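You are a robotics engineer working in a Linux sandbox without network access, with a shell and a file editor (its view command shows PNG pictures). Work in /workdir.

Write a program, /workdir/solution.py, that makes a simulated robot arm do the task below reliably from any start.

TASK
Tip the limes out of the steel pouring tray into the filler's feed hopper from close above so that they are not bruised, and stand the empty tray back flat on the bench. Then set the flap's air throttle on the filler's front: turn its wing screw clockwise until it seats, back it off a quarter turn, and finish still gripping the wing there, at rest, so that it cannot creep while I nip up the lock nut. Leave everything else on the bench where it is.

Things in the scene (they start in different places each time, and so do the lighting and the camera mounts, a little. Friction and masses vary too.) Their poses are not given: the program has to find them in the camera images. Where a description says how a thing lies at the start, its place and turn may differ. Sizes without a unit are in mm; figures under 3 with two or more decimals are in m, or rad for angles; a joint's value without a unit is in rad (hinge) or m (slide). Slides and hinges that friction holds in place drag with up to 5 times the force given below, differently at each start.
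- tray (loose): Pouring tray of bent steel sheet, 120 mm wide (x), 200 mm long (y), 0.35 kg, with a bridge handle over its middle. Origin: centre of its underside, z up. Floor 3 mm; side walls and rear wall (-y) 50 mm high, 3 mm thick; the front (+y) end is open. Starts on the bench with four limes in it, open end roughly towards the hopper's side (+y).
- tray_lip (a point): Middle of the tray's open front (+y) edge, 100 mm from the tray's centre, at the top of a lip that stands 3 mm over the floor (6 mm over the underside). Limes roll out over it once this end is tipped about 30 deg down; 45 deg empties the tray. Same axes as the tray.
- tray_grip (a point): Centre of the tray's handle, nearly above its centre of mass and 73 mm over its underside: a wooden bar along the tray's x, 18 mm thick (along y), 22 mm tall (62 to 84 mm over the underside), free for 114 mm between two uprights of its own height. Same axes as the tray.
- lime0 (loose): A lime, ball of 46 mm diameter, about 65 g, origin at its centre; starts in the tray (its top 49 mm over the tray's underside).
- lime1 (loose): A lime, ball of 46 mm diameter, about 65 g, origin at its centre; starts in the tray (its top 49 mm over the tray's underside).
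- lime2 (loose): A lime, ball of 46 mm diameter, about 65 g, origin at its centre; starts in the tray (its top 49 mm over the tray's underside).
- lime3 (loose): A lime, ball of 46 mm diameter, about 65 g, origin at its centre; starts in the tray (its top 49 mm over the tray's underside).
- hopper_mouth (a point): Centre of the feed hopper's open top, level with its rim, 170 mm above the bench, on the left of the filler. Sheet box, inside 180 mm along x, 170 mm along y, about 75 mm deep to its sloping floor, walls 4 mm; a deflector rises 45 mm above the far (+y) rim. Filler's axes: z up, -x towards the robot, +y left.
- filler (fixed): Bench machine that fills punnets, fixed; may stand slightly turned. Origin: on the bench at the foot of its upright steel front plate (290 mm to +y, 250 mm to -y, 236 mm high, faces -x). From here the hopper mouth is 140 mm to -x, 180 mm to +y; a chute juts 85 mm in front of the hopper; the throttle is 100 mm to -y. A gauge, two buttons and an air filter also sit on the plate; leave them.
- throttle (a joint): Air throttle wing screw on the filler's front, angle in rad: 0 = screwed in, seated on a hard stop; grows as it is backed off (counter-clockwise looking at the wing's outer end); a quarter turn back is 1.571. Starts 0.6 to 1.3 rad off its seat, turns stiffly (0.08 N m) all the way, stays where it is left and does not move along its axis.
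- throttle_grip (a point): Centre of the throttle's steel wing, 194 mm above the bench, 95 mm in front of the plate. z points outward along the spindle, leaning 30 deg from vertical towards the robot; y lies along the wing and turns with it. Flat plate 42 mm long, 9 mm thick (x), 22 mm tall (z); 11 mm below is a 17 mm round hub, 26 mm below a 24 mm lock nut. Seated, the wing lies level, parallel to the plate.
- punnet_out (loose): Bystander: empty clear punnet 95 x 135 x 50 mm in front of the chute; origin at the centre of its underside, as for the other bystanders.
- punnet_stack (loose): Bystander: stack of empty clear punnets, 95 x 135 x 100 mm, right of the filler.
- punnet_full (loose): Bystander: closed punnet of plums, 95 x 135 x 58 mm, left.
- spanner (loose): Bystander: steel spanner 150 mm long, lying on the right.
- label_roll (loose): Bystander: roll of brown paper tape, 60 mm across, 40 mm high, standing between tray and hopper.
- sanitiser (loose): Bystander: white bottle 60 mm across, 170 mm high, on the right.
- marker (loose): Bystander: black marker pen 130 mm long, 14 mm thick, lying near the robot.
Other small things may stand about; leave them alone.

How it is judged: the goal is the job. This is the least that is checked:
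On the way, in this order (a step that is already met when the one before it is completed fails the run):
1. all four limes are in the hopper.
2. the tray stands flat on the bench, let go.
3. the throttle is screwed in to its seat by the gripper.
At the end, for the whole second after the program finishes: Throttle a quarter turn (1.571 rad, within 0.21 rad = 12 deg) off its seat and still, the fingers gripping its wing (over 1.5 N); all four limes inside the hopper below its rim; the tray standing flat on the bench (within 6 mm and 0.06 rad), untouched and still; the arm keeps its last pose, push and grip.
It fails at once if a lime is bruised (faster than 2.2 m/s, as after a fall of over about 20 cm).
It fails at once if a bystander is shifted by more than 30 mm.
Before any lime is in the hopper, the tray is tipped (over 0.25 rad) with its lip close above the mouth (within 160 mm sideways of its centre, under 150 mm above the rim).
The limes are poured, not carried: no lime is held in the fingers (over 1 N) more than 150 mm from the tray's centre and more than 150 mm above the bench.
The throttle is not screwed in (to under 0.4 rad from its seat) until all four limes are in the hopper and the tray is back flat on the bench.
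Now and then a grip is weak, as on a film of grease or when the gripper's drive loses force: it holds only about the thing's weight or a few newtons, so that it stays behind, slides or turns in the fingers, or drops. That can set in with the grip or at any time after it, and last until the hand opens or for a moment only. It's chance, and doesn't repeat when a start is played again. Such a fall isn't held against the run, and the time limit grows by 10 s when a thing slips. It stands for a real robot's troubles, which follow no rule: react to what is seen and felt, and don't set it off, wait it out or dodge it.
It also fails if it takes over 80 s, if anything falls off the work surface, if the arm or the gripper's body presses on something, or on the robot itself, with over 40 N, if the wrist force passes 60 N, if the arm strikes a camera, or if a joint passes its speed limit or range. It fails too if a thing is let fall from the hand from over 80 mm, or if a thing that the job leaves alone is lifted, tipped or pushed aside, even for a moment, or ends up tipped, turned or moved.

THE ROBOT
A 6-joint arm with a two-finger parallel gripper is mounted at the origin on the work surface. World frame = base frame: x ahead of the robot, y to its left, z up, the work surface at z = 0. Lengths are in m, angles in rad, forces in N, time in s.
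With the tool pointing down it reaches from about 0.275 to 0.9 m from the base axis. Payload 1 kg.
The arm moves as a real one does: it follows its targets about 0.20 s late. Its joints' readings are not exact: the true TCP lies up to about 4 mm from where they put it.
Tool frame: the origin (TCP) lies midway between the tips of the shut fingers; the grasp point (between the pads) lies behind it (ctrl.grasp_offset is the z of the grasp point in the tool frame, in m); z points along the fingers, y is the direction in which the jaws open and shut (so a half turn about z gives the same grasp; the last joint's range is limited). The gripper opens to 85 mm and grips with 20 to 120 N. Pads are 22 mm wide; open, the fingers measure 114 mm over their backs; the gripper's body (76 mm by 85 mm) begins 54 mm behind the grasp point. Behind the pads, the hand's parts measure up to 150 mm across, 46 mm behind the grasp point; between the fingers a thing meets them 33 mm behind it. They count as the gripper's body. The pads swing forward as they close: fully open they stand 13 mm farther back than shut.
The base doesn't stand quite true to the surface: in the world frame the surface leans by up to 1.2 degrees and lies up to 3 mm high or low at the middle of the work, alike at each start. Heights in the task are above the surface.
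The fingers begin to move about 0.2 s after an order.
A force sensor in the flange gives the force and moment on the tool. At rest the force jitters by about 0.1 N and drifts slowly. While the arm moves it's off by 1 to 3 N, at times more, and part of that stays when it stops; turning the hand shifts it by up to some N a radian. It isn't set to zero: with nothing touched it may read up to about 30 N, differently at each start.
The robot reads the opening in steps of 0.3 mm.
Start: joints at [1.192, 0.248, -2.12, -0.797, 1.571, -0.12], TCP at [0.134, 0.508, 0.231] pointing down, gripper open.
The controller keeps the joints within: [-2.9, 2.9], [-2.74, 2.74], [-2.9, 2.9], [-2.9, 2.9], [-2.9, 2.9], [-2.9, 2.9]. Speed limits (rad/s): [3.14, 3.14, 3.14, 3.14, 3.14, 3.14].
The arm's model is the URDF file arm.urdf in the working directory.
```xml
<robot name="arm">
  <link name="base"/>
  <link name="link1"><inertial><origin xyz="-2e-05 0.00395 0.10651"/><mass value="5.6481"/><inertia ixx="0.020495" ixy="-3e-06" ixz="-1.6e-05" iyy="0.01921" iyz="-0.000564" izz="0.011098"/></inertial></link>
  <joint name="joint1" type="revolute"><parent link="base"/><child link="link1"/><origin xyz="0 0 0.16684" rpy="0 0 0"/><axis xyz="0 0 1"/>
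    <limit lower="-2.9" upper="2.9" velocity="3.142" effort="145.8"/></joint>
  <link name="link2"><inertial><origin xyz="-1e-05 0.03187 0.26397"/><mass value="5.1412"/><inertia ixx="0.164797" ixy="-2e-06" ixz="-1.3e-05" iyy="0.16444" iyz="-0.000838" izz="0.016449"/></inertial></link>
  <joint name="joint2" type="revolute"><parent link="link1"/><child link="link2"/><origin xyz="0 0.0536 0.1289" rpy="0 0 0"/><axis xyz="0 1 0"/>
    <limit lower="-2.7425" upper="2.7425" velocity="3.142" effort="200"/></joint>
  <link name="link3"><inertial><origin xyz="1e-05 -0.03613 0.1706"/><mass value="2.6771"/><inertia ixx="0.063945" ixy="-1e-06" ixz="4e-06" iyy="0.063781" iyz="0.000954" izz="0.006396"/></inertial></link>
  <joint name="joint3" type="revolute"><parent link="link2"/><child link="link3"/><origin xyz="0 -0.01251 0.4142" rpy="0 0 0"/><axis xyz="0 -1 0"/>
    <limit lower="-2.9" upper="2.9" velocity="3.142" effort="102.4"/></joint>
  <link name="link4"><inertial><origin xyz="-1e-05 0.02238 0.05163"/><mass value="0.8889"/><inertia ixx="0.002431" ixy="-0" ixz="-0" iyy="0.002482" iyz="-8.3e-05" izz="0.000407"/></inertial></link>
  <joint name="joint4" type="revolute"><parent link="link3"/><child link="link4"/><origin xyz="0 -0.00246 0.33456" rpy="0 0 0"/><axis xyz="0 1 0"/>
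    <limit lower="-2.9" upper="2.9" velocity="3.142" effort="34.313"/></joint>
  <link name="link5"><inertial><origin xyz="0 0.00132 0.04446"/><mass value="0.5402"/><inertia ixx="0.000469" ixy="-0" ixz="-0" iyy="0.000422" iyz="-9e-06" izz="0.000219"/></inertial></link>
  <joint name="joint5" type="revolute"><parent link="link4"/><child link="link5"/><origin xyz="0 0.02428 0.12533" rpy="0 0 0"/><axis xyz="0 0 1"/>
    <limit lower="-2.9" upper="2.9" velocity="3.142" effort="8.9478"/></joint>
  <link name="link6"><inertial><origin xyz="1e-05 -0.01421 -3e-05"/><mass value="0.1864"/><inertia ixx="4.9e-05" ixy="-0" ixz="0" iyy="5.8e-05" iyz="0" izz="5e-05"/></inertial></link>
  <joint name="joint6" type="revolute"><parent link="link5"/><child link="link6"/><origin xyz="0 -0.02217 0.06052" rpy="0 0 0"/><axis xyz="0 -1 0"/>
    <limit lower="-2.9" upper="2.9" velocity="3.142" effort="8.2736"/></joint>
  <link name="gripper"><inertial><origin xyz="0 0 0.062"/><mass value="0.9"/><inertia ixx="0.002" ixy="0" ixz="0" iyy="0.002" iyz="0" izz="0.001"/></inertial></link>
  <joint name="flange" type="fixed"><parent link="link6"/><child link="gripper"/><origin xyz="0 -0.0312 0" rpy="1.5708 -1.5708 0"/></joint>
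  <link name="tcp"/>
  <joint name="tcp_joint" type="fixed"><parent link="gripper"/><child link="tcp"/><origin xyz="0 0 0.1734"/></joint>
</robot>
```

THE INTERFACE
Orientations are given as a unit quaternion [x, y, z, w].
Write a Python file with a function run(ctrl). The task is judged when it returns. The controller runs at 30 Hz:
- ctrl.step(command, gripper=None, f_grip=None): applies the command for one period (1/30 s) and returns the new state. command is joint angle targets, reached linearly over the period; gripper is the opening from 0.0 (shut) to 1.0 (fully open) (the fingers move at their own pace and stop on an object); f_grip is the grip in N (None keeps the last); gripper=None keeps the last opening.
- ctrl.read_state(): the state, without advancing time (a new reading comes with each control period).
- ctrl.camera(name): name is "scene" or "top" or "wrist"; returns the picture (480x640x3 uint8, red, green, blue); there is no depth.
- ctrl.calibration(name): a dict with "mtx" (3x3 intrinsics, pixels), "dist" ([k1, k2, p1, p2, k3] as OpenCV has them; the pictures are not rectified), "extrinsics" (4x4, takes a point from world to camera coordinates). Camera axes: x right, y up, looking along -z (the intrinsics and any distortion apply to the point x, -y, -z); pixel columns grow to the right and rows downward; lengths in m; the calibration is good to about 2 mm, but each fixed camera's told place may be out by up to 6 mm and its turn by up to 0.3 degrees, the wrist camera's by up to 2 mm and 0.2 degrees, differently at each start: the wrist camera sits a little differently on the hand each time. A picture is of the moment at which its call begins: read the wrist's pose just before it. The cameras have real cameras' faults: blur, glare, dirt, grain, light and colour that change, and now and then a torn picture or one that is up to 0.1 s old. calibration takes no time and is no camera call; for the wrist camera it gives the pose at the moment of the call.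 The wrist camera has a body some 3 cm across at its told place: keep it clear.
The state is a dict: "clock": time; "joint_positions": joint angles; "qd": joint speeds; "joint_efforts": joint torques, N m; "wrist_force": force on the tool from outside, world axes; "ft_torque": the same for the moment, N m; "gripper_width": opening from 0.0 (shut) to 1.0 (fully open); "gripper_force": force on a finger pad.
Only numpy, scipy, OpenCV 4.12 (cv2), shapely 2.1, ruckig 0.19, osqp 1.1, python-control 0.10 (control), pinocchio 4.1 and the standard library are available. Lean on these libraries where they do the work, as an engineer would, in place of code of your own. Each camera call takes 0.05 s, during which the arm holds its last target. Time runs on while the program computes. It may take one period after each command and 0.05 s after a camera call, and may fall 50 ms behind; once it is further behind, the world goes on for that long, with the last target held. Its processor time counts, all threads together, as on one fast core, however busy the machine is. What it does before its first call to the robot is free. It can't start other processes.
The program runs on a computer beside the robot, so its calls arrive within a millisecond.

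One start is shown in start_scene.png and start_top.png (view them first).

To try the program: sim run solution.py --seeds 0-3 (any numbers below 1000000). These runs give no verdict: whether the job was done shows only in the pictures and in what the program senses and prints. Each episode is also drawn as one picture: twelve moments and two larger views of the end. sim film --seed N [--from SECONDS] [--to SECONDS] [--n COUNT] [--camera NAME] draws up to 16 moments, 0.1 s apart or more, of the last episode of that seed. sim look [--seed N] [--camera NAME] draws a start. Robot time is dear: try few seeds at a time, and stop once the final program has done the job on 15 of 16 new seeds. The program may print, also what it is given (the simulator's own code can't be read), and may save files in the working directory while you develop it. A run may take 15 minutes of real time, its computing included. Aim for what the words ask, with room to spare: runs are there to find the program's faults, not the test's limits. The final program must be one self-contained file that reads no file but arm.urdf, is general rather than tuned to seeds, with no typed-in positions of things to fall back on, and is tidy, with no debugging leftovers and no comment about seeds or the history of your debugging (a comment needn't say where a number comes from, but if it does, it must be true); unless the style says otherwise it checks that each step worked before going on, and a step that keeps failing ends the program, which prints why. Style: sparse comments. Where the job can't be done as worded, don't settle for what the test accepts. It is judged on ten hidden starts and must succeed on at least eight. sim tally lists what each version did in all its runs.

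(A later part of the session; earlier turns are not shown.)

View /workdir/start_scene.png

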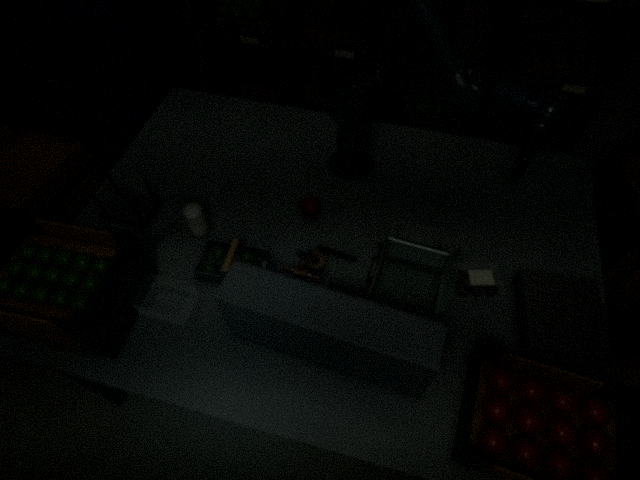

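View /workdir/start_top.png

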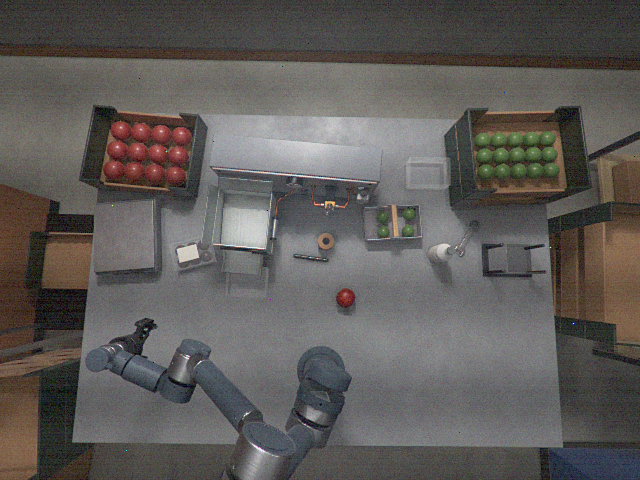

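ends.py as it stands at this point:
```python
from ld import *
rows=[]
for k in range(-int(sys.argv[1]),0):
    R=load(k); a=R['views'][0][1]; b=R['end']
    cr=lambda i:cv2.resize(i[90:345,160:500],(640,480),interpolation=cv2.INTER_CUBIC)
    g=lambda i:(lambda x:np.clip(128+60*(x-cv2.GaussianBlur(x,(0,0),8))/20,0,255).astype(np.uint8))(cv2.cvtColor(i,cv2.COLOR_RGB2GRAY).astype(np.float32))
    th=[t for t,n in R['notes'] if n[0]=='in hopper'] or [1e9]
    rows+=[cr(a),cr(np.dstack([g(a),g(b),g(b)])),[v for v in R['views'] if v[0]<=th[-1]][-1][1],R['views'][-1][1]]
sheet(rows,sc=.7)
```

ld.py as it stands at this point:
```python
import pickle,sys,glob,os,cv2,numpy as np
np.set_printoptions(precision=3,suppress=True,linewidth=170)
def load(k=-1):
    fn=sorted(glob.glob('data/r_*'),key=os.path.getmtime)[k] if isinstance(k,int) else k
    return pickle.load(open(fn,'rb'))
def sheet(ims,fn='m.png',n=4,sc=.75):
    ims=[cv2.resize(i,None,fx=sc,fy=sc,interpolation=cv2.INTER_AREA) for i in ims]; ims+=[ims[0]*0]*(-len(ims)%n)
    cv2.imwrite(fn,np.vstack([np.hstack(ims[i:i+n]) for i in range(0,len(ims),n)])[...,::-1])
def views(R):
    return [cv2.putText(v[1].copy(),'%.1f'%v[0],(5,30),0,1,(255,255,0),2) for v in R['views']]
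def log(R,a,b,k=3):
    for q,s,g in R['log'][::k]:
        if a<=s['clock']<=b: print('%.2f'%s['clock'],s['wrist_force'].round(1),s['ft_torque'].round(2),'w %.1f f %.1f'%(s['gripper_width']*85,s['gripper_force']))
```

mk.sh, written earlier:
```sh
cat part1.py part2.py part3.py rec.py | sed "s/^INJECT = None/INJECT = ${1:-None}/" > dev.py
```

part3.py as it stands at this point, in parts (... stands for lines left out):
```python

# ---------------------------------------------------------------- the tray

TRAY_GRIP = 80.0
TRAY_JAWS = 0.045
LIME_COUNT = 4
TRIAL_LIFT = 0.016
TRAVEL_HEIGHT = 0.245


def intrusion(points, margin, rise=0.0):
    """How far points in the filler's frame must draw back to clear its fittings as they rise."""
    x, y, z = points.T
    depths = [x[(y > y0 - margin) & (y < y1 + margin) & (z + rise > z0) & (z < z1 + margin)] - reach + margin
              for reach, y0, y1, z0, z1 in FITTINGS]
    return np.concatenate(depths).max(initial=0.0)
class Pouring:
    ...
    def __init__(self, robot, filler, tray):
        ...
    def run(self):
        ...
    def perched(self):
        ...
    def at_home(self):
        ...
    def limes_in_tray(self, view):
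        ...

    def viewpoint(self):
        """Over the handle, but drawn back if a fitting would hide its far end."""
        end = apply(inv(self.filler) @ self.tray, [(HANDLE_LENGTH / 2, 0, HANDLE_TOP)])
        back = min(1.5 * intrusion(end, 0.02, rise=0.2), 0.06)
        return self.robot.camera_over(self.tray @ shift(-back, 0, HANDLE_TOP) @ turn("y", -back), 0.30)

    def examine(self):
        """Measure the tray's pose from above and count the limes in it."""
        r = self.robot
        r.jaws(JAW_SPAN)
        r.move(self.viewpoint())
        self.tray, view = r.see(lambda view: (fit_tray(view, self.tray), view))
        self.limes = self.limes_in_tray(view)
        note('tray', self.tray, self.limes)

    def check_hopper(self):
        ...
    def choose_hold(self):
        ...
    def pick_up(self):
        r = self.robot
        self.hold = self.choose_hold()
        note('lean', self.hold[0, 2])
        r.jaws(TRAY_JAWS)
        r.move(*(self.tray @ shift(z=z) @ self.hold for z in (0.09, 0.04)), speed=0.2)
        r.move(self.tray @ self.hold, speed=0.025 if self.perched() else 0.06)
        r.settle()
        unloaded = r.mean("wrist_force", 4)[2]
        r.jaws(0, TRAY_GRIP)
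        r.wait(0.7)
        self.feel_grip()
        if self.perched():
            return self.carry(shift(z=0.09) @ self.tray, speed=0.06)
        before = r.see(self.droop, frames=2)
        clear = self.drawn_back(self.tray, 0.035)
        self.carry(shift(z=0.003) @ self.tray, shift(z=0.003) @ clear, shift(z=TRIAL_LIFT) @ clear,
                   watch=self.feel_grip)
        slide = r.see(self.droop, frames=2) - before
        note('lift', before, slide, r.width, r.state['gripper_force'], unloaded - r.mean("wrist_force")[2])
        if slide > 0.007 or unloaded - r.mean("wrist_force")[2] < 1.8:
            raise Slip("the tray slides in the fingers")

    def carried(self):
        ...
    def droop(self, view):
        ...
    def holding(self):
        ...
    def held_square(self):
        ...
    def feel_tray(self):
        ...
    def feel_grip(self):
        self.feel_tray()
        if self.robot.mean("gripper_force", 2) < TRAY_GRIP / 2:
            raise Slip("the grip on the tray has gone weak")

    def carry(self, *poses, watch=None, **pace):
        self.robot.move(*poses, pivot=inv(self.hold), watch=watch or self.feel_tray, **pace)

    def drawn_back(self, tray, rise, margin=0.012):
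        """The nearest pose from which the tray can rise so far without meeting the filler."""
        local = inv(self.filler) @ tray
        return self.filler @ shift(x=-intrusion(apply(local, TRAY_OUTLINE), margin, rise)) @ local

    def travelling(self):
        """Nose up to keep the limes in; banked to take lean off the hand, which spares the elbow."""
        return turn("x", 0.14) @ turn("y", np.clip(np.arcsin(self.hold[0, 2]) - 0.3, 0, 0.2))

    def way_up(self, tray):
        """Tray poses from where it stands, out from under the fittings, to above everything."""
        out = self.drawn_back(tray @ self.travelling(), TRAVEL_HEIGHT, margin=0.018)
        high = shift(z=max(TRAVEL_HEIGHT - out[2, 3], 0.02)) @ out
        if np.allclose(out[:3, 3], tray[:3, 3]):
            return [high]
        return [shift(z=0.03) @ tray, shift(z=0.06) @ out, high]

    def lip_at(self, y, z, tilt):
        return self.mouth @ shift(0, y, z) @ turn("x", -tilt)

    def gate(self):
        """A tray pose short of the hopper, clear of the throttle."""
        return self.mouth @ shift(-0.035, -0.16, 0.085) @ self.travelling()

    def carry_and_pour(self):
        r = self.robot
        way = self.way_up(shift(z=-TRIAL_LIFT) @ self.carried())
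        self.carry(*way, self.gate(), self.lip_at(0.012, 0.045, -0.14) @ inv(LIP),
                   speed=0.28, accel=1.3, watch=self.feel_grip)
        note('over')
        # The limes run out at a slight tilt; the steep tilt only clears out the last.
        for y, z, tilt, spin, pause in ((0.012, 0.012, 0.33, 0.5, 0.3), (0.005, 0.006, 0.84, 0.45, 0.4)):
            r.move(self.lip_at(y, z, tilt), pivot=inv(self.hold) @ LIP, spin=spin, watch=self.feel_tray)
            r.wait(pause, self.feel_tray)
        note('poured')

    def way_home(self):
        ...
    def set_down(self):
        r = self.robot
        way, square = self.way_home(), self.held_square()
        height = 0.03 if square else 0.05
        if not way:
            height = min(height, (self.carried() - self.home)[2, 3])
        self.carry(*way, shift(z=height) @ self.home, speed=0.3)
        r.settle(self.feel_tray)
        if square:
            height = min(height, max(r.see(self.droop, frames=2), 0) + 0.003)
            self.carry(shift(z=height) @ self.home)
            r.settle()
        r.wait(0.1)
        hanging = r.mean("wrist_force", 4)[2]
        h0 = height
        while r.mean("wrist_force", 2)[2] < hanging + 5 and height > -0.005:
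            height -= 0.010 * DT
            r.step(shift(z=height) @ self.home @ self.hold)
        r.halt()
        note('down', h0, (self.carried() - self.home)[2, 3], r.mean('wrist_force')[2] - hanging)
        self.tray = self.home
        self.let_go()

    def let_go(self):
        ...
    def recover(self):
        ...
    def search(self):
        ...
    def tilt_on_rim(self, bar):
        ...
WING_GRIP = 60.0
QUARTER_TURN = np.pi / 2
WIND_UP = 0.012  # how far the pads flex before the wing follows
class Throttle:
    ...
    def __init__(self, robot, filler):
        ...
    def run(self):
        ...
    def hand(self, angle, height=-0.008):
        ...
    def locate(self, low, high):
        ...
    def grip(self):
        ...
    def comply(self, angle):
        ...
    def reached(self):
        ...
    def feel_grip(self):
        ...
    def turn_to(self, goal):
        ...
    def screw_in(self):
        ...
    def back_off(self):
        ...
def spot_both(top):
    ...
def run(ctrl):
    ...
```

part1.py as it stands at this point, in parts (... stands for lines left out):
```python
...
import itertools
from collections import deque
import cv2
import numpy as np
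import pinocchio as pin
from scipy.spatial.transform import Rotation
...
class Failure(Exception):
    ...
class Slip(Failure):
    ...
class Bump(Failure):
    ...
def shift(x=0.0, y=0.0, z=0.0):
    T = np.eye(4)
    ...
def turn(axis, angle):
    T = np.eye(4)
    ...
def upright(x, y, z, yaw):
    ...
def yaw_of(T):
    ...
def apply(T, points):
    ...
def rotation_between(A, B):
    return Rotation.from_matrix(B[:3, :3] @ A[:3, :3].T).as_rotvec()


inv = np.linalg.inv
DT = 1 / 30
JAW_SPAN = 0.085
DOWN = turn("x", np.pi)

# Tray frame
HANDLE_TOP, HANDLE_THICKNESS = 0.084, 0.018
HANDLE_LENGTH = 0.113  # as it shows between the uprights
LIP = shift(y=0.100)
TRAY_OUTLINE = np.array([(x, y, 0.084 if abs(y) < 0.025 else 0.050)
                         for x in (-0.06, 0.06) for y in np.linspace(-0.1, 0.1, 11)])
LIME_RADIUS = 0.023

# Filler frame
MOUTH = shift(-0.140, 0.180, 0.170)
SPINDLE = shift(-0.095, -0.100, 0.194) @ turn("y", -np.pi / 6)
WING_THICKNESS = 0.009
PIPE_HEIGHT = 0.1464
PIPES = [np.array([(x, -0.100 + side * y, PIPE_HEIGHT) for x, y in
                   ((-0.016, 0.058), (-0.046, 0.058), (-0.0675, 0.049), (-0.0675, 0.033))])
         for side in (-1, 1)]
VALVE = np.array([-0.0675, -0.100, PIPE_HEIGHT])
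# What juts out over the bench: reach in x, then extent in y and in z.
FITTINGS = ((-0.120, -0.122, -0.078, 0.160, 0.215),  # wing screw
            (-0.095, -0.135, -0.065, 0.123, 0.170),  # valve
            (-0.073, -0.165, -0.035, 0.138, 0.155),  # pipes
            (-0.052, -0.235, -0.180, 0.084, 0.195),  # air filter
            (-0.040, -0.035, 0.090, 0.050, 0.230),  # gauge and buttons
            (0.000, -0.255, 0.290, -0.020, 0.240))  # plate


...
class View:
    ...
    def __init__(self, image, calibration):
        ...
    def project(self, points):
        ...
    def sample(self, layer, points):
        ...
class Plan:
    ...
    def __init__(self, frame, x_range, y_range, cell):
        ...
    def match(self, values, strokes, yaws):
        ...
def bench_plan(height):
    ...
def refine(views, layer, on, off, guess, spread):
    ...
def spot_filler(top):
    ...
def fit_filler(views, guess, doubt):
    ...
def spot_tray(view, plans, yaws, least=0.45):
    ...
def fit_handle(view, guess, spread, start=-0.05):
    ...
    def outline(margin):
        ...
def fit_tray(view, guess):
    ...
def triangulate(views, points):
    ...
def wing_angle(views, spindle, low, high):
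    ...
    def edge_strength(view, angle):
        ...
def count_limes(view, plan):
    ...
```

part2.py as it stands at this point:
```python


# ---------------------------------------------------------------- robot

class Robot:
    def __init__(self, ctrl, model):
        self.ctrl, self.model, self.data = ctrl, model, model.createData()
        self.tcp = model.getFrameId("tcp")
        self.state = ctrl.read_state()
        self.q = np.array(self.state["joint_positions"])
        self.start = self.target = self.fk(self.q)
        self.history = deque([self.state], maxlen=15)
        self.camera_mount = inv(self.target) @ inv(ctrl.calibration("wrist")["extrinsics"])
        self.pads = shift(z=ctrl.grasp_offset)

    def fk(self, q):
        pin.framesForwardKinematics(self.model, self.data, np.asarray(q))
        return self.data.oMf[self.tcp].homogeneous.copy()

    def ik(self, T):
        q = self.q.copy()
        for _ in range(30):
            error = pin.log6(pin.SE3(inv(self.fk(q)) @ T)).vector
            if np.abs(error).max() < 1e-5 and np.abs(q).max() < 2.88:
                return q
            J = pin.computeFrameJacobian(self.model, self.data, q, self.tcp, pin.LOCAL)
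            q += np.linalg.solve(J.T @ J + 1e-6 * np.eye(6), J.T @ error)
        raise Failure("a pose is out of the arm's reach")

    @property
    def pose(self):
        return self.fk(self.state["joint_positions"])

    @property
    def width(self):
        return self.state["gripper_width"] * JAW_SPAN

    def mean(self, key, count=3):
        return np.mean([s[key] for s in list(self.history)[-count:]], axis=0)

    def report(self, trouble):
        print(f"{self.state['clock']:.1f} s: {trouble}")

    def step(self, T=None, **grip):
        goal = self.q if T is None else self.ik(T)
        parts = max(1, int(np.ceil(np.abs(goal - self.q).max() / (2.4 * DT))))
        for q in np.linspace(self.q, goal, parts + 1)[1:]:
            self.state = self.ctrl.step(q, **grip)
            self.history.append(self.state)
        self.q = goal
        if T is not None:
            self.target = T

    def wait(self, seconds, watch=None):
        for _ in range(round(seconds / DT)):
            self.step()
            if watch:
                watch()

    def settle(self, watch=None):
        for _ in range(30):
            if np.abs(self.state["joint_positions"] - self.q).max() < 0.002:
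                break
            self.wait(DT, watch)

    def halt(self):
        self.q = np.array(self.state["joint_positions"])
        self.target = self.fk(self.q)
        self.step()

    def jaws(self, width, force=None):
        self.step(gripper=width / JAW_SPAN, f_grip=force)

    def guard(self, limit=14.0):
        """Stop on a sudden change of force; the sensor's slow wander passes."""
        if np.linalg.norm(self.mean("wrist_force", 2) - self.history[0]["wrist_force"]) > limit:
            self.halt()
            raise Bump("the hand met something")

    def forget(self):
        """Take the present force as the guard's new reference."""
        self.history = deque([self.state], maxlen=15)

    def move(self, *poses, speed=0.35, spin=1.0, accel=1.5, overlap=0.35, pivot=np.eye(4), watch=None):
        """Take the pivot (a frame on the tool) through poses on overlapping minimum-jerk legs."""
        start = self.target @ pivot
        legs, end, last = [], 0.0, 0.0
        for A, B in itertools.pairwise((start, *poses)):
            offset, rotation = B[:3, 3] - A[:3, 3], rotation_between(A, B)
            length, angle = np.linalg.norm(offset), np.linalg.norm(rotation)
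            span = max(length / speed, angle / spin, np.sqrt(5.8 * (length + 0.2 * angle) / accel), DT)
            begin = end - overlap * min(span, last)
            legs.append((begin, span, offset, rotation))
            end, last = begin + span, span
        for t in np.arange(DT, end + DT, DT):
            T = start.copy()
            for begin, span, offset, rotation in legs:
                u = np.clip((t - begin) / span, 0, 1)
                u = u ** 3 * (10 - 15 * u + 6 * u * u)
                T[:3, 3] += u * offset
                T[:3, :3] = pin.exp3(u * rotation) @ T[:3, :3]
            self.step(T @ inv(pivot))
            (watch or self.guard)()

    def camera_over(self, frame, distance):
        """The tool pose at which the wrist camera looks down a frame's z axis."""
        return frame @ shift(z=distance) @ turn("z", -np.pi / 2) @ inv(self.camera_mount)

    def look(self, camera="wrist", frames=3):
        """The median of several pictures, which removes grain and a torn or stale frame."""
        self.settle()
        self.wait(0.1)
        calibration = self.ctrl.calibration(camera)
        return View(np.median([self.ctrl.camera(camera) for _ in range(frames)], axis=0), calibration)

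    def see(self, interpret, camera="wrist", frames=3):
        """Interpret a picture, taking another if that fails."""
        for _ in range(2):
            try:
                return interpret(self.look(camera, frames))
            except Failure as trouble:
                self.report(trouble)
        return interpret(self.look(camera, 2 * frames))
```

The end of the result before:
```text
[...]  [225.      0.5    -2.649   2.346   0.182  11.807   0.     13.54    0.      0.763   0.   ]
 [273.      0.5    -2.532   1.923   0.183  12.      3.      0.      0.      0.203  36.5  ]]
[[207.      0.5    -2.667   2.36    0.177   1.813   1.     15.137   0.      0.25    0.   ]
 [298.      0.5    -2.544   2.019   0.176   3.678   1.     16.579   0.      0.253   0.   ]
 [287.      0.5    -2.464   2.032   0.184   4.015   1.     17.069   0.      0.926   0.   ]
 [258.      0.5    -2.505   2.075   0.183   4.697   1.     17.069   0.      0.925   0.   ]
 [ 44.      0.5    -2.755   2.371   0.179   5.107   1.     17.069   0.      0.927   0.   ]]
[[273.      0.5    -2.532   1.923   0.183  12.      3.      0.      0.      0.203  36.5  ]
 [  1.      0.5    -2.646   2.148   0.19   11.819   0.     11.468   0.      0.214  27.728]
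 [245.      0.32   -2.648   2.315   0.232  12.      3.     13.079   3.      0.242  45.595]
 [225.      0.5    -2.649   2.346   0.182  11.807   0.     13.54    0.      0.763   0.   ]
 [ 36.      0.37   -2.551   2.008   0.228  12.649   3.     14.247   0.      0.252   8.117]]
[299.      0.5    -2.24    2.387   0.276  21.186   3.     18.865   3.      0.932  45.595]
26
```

```bash
cd /workdir; sed -i 's/return \[shift(z=0.03) @ tray/return [shift(z=0.025) @ tray/; s/height = 0.03 if square/height = 0.025 if square/' part3.py; sh mk.sh; for s in 298 207 273 245; do sim run dev.py --seeds $s; done;  sh mk.sh "('over',1.6,.26)"; sim run dev.py --seeds 6; python3 ends.py 5; python3 -c "
from ld import *
ims=[]
for k in range(-5,-1):
    R=load(k); v=views(R); ims+=[v[2],v[3],v[5],v[6]]
    T={a[0]:t for t,a in R['notes']}; L=[s for q,s,g in R['log'] if 4.5<s['clock']<T['down']]
    F=np.array([s['wrist_force'] for s in L]); d=np.linalg.norm(F[6:]-F[:-6],axis=1); print([(round(L[i+6]['clock'],1),d[i].round(1)) for i in range(len(d)) if d[i]>5.5 and d[i]==d[max(0,i-10):i+10].max()])
sheet(ims,'m1.png')"
```

View /workdir/m1.png

```text
seed 298: ran (40.77 s, 0.05 s of it while the program computed)
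  peaks (forces smoothed over 0.04 s; joint_speed as a share of its limit): {'wrist_N': 8.1, 'joint_speed': 0.58}
  printed:
    3.1 filler [ 0.6745  0.009  -0.001   0.0956]
    4.7 tray [ 0.5401 -0.0991 -0.0034 -0.0144] 4
    4.7 lean 0.4794
    9.6 lift 0.004 0.0009 0.0163 78.3733 6.0059
    12.3 over
    15.1 poured
    20.5 down 0.0078 0.0008 5.9854
    23.0 tray [ 0.5412 -0.0995 -0.0041 -0.0153] 0
    24.8 in hopper 4
    26.6 spindle [ 0.5901 -0.0997  0.1894  0.0996] 0.81
    28.1 spindle [ 0.5895 -0.1001  0.1885  0.0957] 0.81
    33.8 seat -0.0002
    38.1 end 1.571 0.0076 [0.0016 0.0028 0.0027]
    Done: limes poured, tray back, throttle held a quarter turn off its seat.
    data/r_227679_31.pkl q3 -2.575246575111649
seed 298 drawn, picture: /workdir/pics/film_22_298.png
1 run
seed 207: ran (50.43 s, 0.07 s of it while the program computed)
  peaks (forces smoothed over 0.04 s; joint_speed as a share of its limit): {'wrist_N': 9.53, 'joint_speed': 0.66}
  printed:
    3.1 filler [0.6359 0.0143 0.0017 0.0149]
    4.7 tray [ 0.5332 -0.1057 -0.0055 -0.0569] 4
    4.7 lean 0.4794
    8.8 lift 0.0085 0.008 0.0166 78.3278 6.7647
    8.8 s: the tray slides in the fingers
    11.7 down 0.0091 0.0008 6.567
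    14.4 tray [ 0.497  -0.1033 -0.0049 -0.0564] 4
    14.4 lean 0.4794
    18.3 lift 0.0053 -0.0001 0.0166 78.3228 7.3124
    21.0 over
    23.8 poured
    29.5 down 0.0094 0.0013 5.8195
    32.2 tray [ 0.5198 -0.1047 -0.0066 -0.0617] 0
    34.0 in hopper 4
    35.9 spindle [ 0.5423 -0.0861  0.1909 -0.006 ] 1.31
    37.0 spindle [ 0.5419 -0.0859  0.1903 -0.0157] 1.31
    43.5 seat 0.0254
    47.7 end 1.5996 0.0076 [-0.0017 -0.0025  0.0012]
    Done: limes poured, tray back, throttle held a quarter turn off its seat.
    data/r_227754_938.pkl q3 -2.70172825956278
seed 207 drawn, picture: /workdir/pics/film_23_207.png
1 run
seed 273: ran (40.44 s, 0.06 s of it while the program computed)
  peaks (forces smoothed over 0.04 s; joint_speed as a share of its limit): {'wrist_N': 10.61, 'joint_speed': 0.56}
  printed:
    3.1 filler [0.6389 0.0138 0.001  0.007 ]
    4.5 tray [ 0.5483 -0.1839 -0.006  -0.0058] 4
    4.5 lean 0.4794
    8.7 lift 0.0006 0.0004 0.0166 78.3235 8.2539
    11.6 over
    14.4 poured
    19.7 down 0.0058 0.002 5.6177
    22.2 tray [ 0.517  -0.1835 -0.0049 -0.0056] 0
    24.2 in hopper 4
    26.1 spindle [ 0.545  -0.0868  0.191   0.0075] 1.03
    27.4 spindle [ 0.545  -0.0869  0.1913  0.0089] 1.01
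    33.5 seat -0.0008
    37.7 end 1.5703 0.0073 [-0.0003  0.002   0.0032]
    Done: limes poured, tray back, throttle held a quarter turn off its seat.
    data/r_227809_908.pkl q3 -2.560600235906582
seed 273 drawn, picture: /workdir/pics/film_24_273.png
1 run
seed 245: ran (40.78 s)
  peaks (forces smoothed over 0.04 s; joint_speed as a share of its limit): {'wrist_N': 11.56, 'joint_speed': 0.67}
  printed:
    3.0 filler [0.5816 0.1174 0.0021 0.029 ]
    4.6 tray [ 0.4947 -0.1333 -0.0035  0.2515] 4
    4.6 lean 0.4078
    9.0 lift 0.0007 0.0008 0.0163 78.3183 6.7398
    11.9 over
    14.7 poured
    20.1 down 0.0058 0.0018 6.2274
    22.6 tray [ 0.4668 -0.1333 -0.0027  0.2447] 0
    24.6 in hopper 4
    26.6 spindle [0.4896 0.0155 0.1916 0.0138] 0.89
    28.0 spindle [0.4898 0.015  0.1915 0.0162] 0.87
    33.9 seat 0.0044
    38.1 end 1.5782 0.0076 [-0.0013  0.0006  0.0016]
    Done: limes poured, tray back, throttle held a quarter turn off its seat.
    data/r_227868_838.pkl q3 -2.6445150197415574
seed 245 drawn, picture: /workdir/pics/film_25_245.png
1 run
seed 6: ran (52.18 s, 0.12 s of it while the program computed)
  peaks (forces smoothed over 0.04 s; joint_speed as a share of its limit): {'wrist_N': 13.2, 'joint_speed': 0.56}
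  printed:
    3.1 filler [ 0.7065  0.1062 -0.0003 -0.0333]
    4.9 tray [ 0.4466 -0.1927 -0.0018  0.1169] 4
    4.9 lean 0.1197
    8.7 lift 0.0045 0.0014 0.0163 78.3133 5.7979
    11.3 over
    inject
    13.6 s: the tray has left the fingers
    17.7 found [0.5609 0.2668 0.1502 0.0092] 0.3108
    17.7 lean 0.1197
    30.7 down 0.05 0.0094 5.5624
    32.9 tray [ 0.444  -0.1937 -0.002   0.1131] 0
    35.1 in hopper 3
    36.3 in hopper 4
    38.2 spindle [ 0.6084  0.0095  0.1903 -0.0322] 0.65
    39.8 spindle [ 0.6083  0.0096  0.19   -0.0363] 0.65
    45.2 seat -0.001
    49.5 end 1.5727 0.0076 [0.002  0.0025 0.0019]
    Done: limes poured, tray back, throttle held a quarter turn off its seat.
    data/r_227940_833.pkl q3 -2.4928709018048
seed 6 drawn, picture: /workdir/pics/film_26_6.png
1 run
[(9.2, np.float64(11.3))]
[(8.3, np.float64(11.9)), (11.8, np.float64(7.9)), (17.9, np.float64(10.2))]
[(8.0, np.float64(8.0))]
[(8.4, np.float64(7.5)), (20.1, np.float64(5.9))]
```

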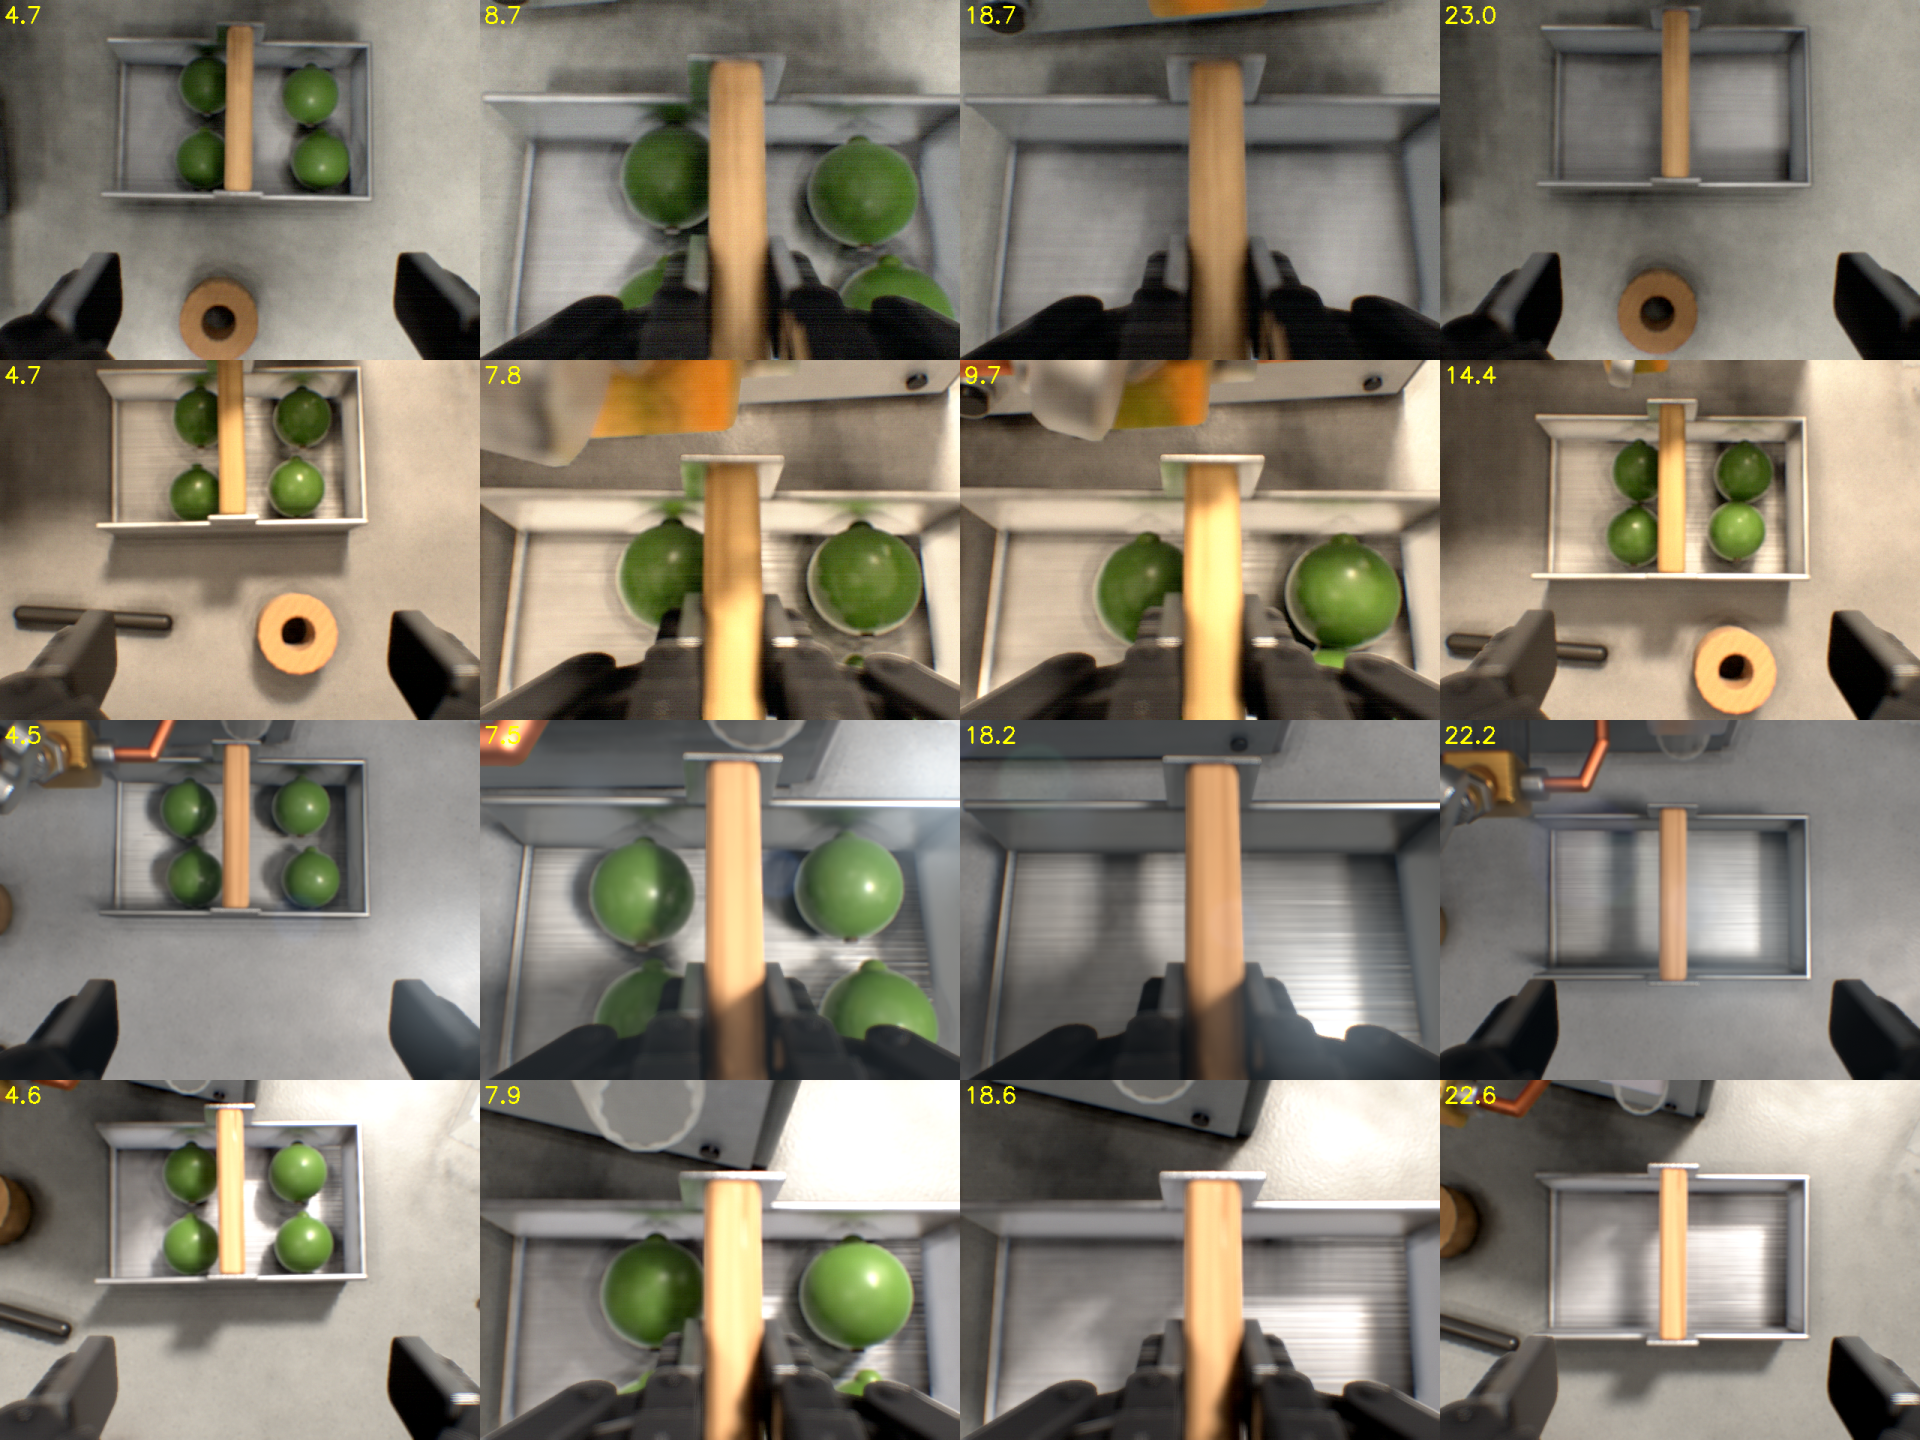

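```bash
cd /workdir; python3 - <<'E'
s=open('part1.py').read()
s=s.replace("            (-0.095, -0.135, -0.065, 0.123, 0.170),  # valve\n","            (-0.095, -0.135, -0.065, 0.142, 0.170),  # valve, front\n            (-0.085, -0.135, -0.065, 0.123, 0.170),  # valve, underside\n")
open('part1.py','w').write(s)
s=open('part2.py').read()
s=s.replace("def guard(self, limit=14.0):","def guard(self):").replace("> limit:","> 17:")
open('part2.py','w').write(s)
s=open('part3.py').read()
def rep(a,b,new):
    global s
    i=s.index(a); j=s.index(b,i); s=s[:i]+new+s[j:]
rep('        back = min(1.5','    def examine','''        back = min(intrusion(end, 0.02, rise=0.2), 0.032)
        return self.robot.camera_over(self.tray @ shift(-back, 0, HANDLE_TOP) @ turn("y", -4 * back), 0.30)

''')
rep('    def travelling','    def lip_at','''    def bank(self):
        """A sideways tilt of the tray that takes lean off the hand and so spares the elbow."""
        return turn("y", np.clip(np.arcsin(self.hold[0, 2]) - 0.3, 0, 0.2))

    def way_up(self, tray):
        """Tray poses from where it stands, out from under the fittings, to above everything."""
        out = self.drawn_back(tray @ NOSE_UP @ self.bank(), TRAVEL_HEIGHT, margin=0.018)
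        high = shift(z=max(TRAVEL_HEIGHT - out[2, 3], 0.02)) @ out
        if np.allclose(out[:3, 3], tray[:3, 3]):
            return [high]
        return [shift(z=0.025) @ tray, shift(z=0.05) @ self.drawn_back(tray, 0.056),
                shift(z=0.056, *(out - tray)[:2, 3]) @ tray @ self.bank(), high]

''')
s=s.replace("shift(z=0.056, *(out - tray)[:2, 3])","shift(*(out - tray)[:2, 3], 0.056)")
s=s.replace("@ self.travelling()","@ NOSE_UP @ self.bank()").replace("TRAVEL_HEIGHT = 0.245\n",'TRAVEL_HEIGHT = 0.245\nNOSE_UP = turn("x", 0.14)  # keeps the limes against the rear wall\n')
s=s.replace("self.lip_at(0.012, 0.045, -0.14) @ inv(LIP)","self.lip_at(0.012, 0.045, 0) @ NOSE_UP @ inv(LIP)")
s=s.replace("margin=0.012):","margin=0.010):").replace("slide > 0.007","slide > 0.006")
open('part3.py','w').write(s)
E
python3 c.py
```

View /workdir/m.png

```text
1 (np.float64(0.01000000027895439), 4, array([-0.123, -0.208,  0.02 ]))
4 (np.float64(0.010000000624995627), 4, array([-0.134, -0.254,  0.041]))
21 (np.float64(0.01017355964374732), 4, array([-0.098, -0.33 ,  0.046]))
25 (np.float64(0.01000000045062479), 4, array([-0.141, -0.293,  0.046]))
29 (np.float64(0.01010684260586727), 4, array([-0.117, -0.268,  0.046]))
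34 (np.float64(0.010000000200345908), 4, array([-0.137, -0.312,  0.046]))
36 (np.float64(0.010000000463163967), 4, array([-0.161, -0.157,  0.044]))
38 (np.float64(0.01000000041587134), 4, array([-0.141, -0.307,  0.046]))
44 (np.float64(0.004986041806840215), 2, array([-0.152, -0.135,  0.037]))
207 (np.float64(0.0006482227188534112), 2, array([-0.146, -0.119,  0.04 ]))
224 (np.float64(0.010036774913753023), 4, array([-0.117, -0.259,  0.046]))
235 (np.float64(0.010000000251639177), 4, array([-0.124, -0.224,  0.02 ]))
239 (np.float64(0.008519860197218437), 1, array([-0.16 , -0.142,  0.05 ]))
242 (np.float64(0.010005546501427202), 4, array([-0.115, -0.317,  0.046]))
245 (np.float64(0.010000000298893093), 4, array([-0.119, -0.253,  0.026]))
247 (np.float64(0.01000000043578729), 4, array([-0.106, -0.307,  0.046]))
251 (np.float64(0.010000000441861528), 4, array([-0.113, -0.265,  0.046]))
253 (np.float64(0.010019439194828464), 4, array([-0.11 , -0.342,  0.046]))
258 (np.float64(0.003023661990948549), 2, array([-0.148, -0.075,  0.037]))
273 (np.float64(0.010000000241750219), 4, array([-0.122, -0.196,  0.02 ]))
278 (np.float64(0.009550297648232696), 1, array([-0.162, -0.112,  0.05 ]))
279 (np.float64(0.005169960361489329), 2, array([-0.15 , -0.131,  0.036]))
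287 (np.float64(0.003895622618278335), 2, array([-0.148, -0.14 ,  0.037]))
295 (np.float64(0.003430113255553216), 2, array([-0.15 , -0.122,  0.037]))
298 (np.float64(0.0029786375771021084), 2, array([-0.15 , -0.092,  0.039]))
seed lean q3 speed j4z traydist box handdist box when back
[[278.      0.5    -2.807   2.286   0.216   9.55    1.     17.069   0.      0.932  22.898]
 [ 44.      0.5    -2.775   2.366   0.178   4.986   2.     17.069   0.      0.929   0.   ]
 [ 16.      0.12   -2.767   2.352   0.269  20.327   0.     18.865   0.      0.931   0.   ]
 [ 11.      0.12   -2.726   2.372   0.264  20.385   0.     17.069   0.      0.93    0.   ]
 [253.      0.12   -2.691   2.387   0.268  10.019   4.     18.865   0.      0.932  22.74 ]]
[[298.      0.5    -2.541   2.019   0.176   2.979   2.     16.579   0.      0.245   0.   ]
 [207.      0.5    -2.682   2.395   0.177   0.648   2.     15.136   0.      0.237   0.   ]
 [ 44.      0.5    -2.775   2.366   0.178   4.986   2.     17.069   0.      0.929   0.   ]
 [225.      0.5    -2.684   2.382   0.182  11.909   0.     13.543   0.      0.775   0.   ]
 [273.      0.5    -2.575   2.247   0.183  10.      4.      0.      0.      0.192  34.5  ]]
[[207.      0.5    -2.682   2.395   0.177   0.648   2.     15.136   0.      0.237   0.   ]
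 [298.      0.5    -2.541   2.019   0.176   2.979   2.     16.579   0.      0.245   0.   ]
 [258.      0.5    -2.505   2.075   0.183   3.024   2.     17.069   0.      0.926   0.   ]
 [295.      0.5    -2.5     2.098   0.194   3.43    2.     17.069   0.      0.928   0.   ]
 [287.      0.5    -2.467   2.032   0.184   3.896   2.     18.865   0.      0.929   0.   ]]
[[273.      0.5    -2.575   2.247   0.183  10.      4.      0.      0.      0.192  34.5  ]
 [  1.      0.5    -2.649   2.377   0.19   10.      4.     11.464   0.      0.201  24.928]
 [245.      0.32   -2.657   2.369   0.232  10.      4.     13.079   4.      0.237  43.595]
 [225.      0.5    -2.684   2.382   0.182  11.909   0.     13.543   0.      0.775   0.   ]
 [ 36.      0.37   -2.583   2.268   0.227  10.      4.     14.247   0.      0.241   6.117]]
[299.      0.5    -2.24    2.398   0.276  21.186   4.     18.865   4.      0.932  43.595]
23
```

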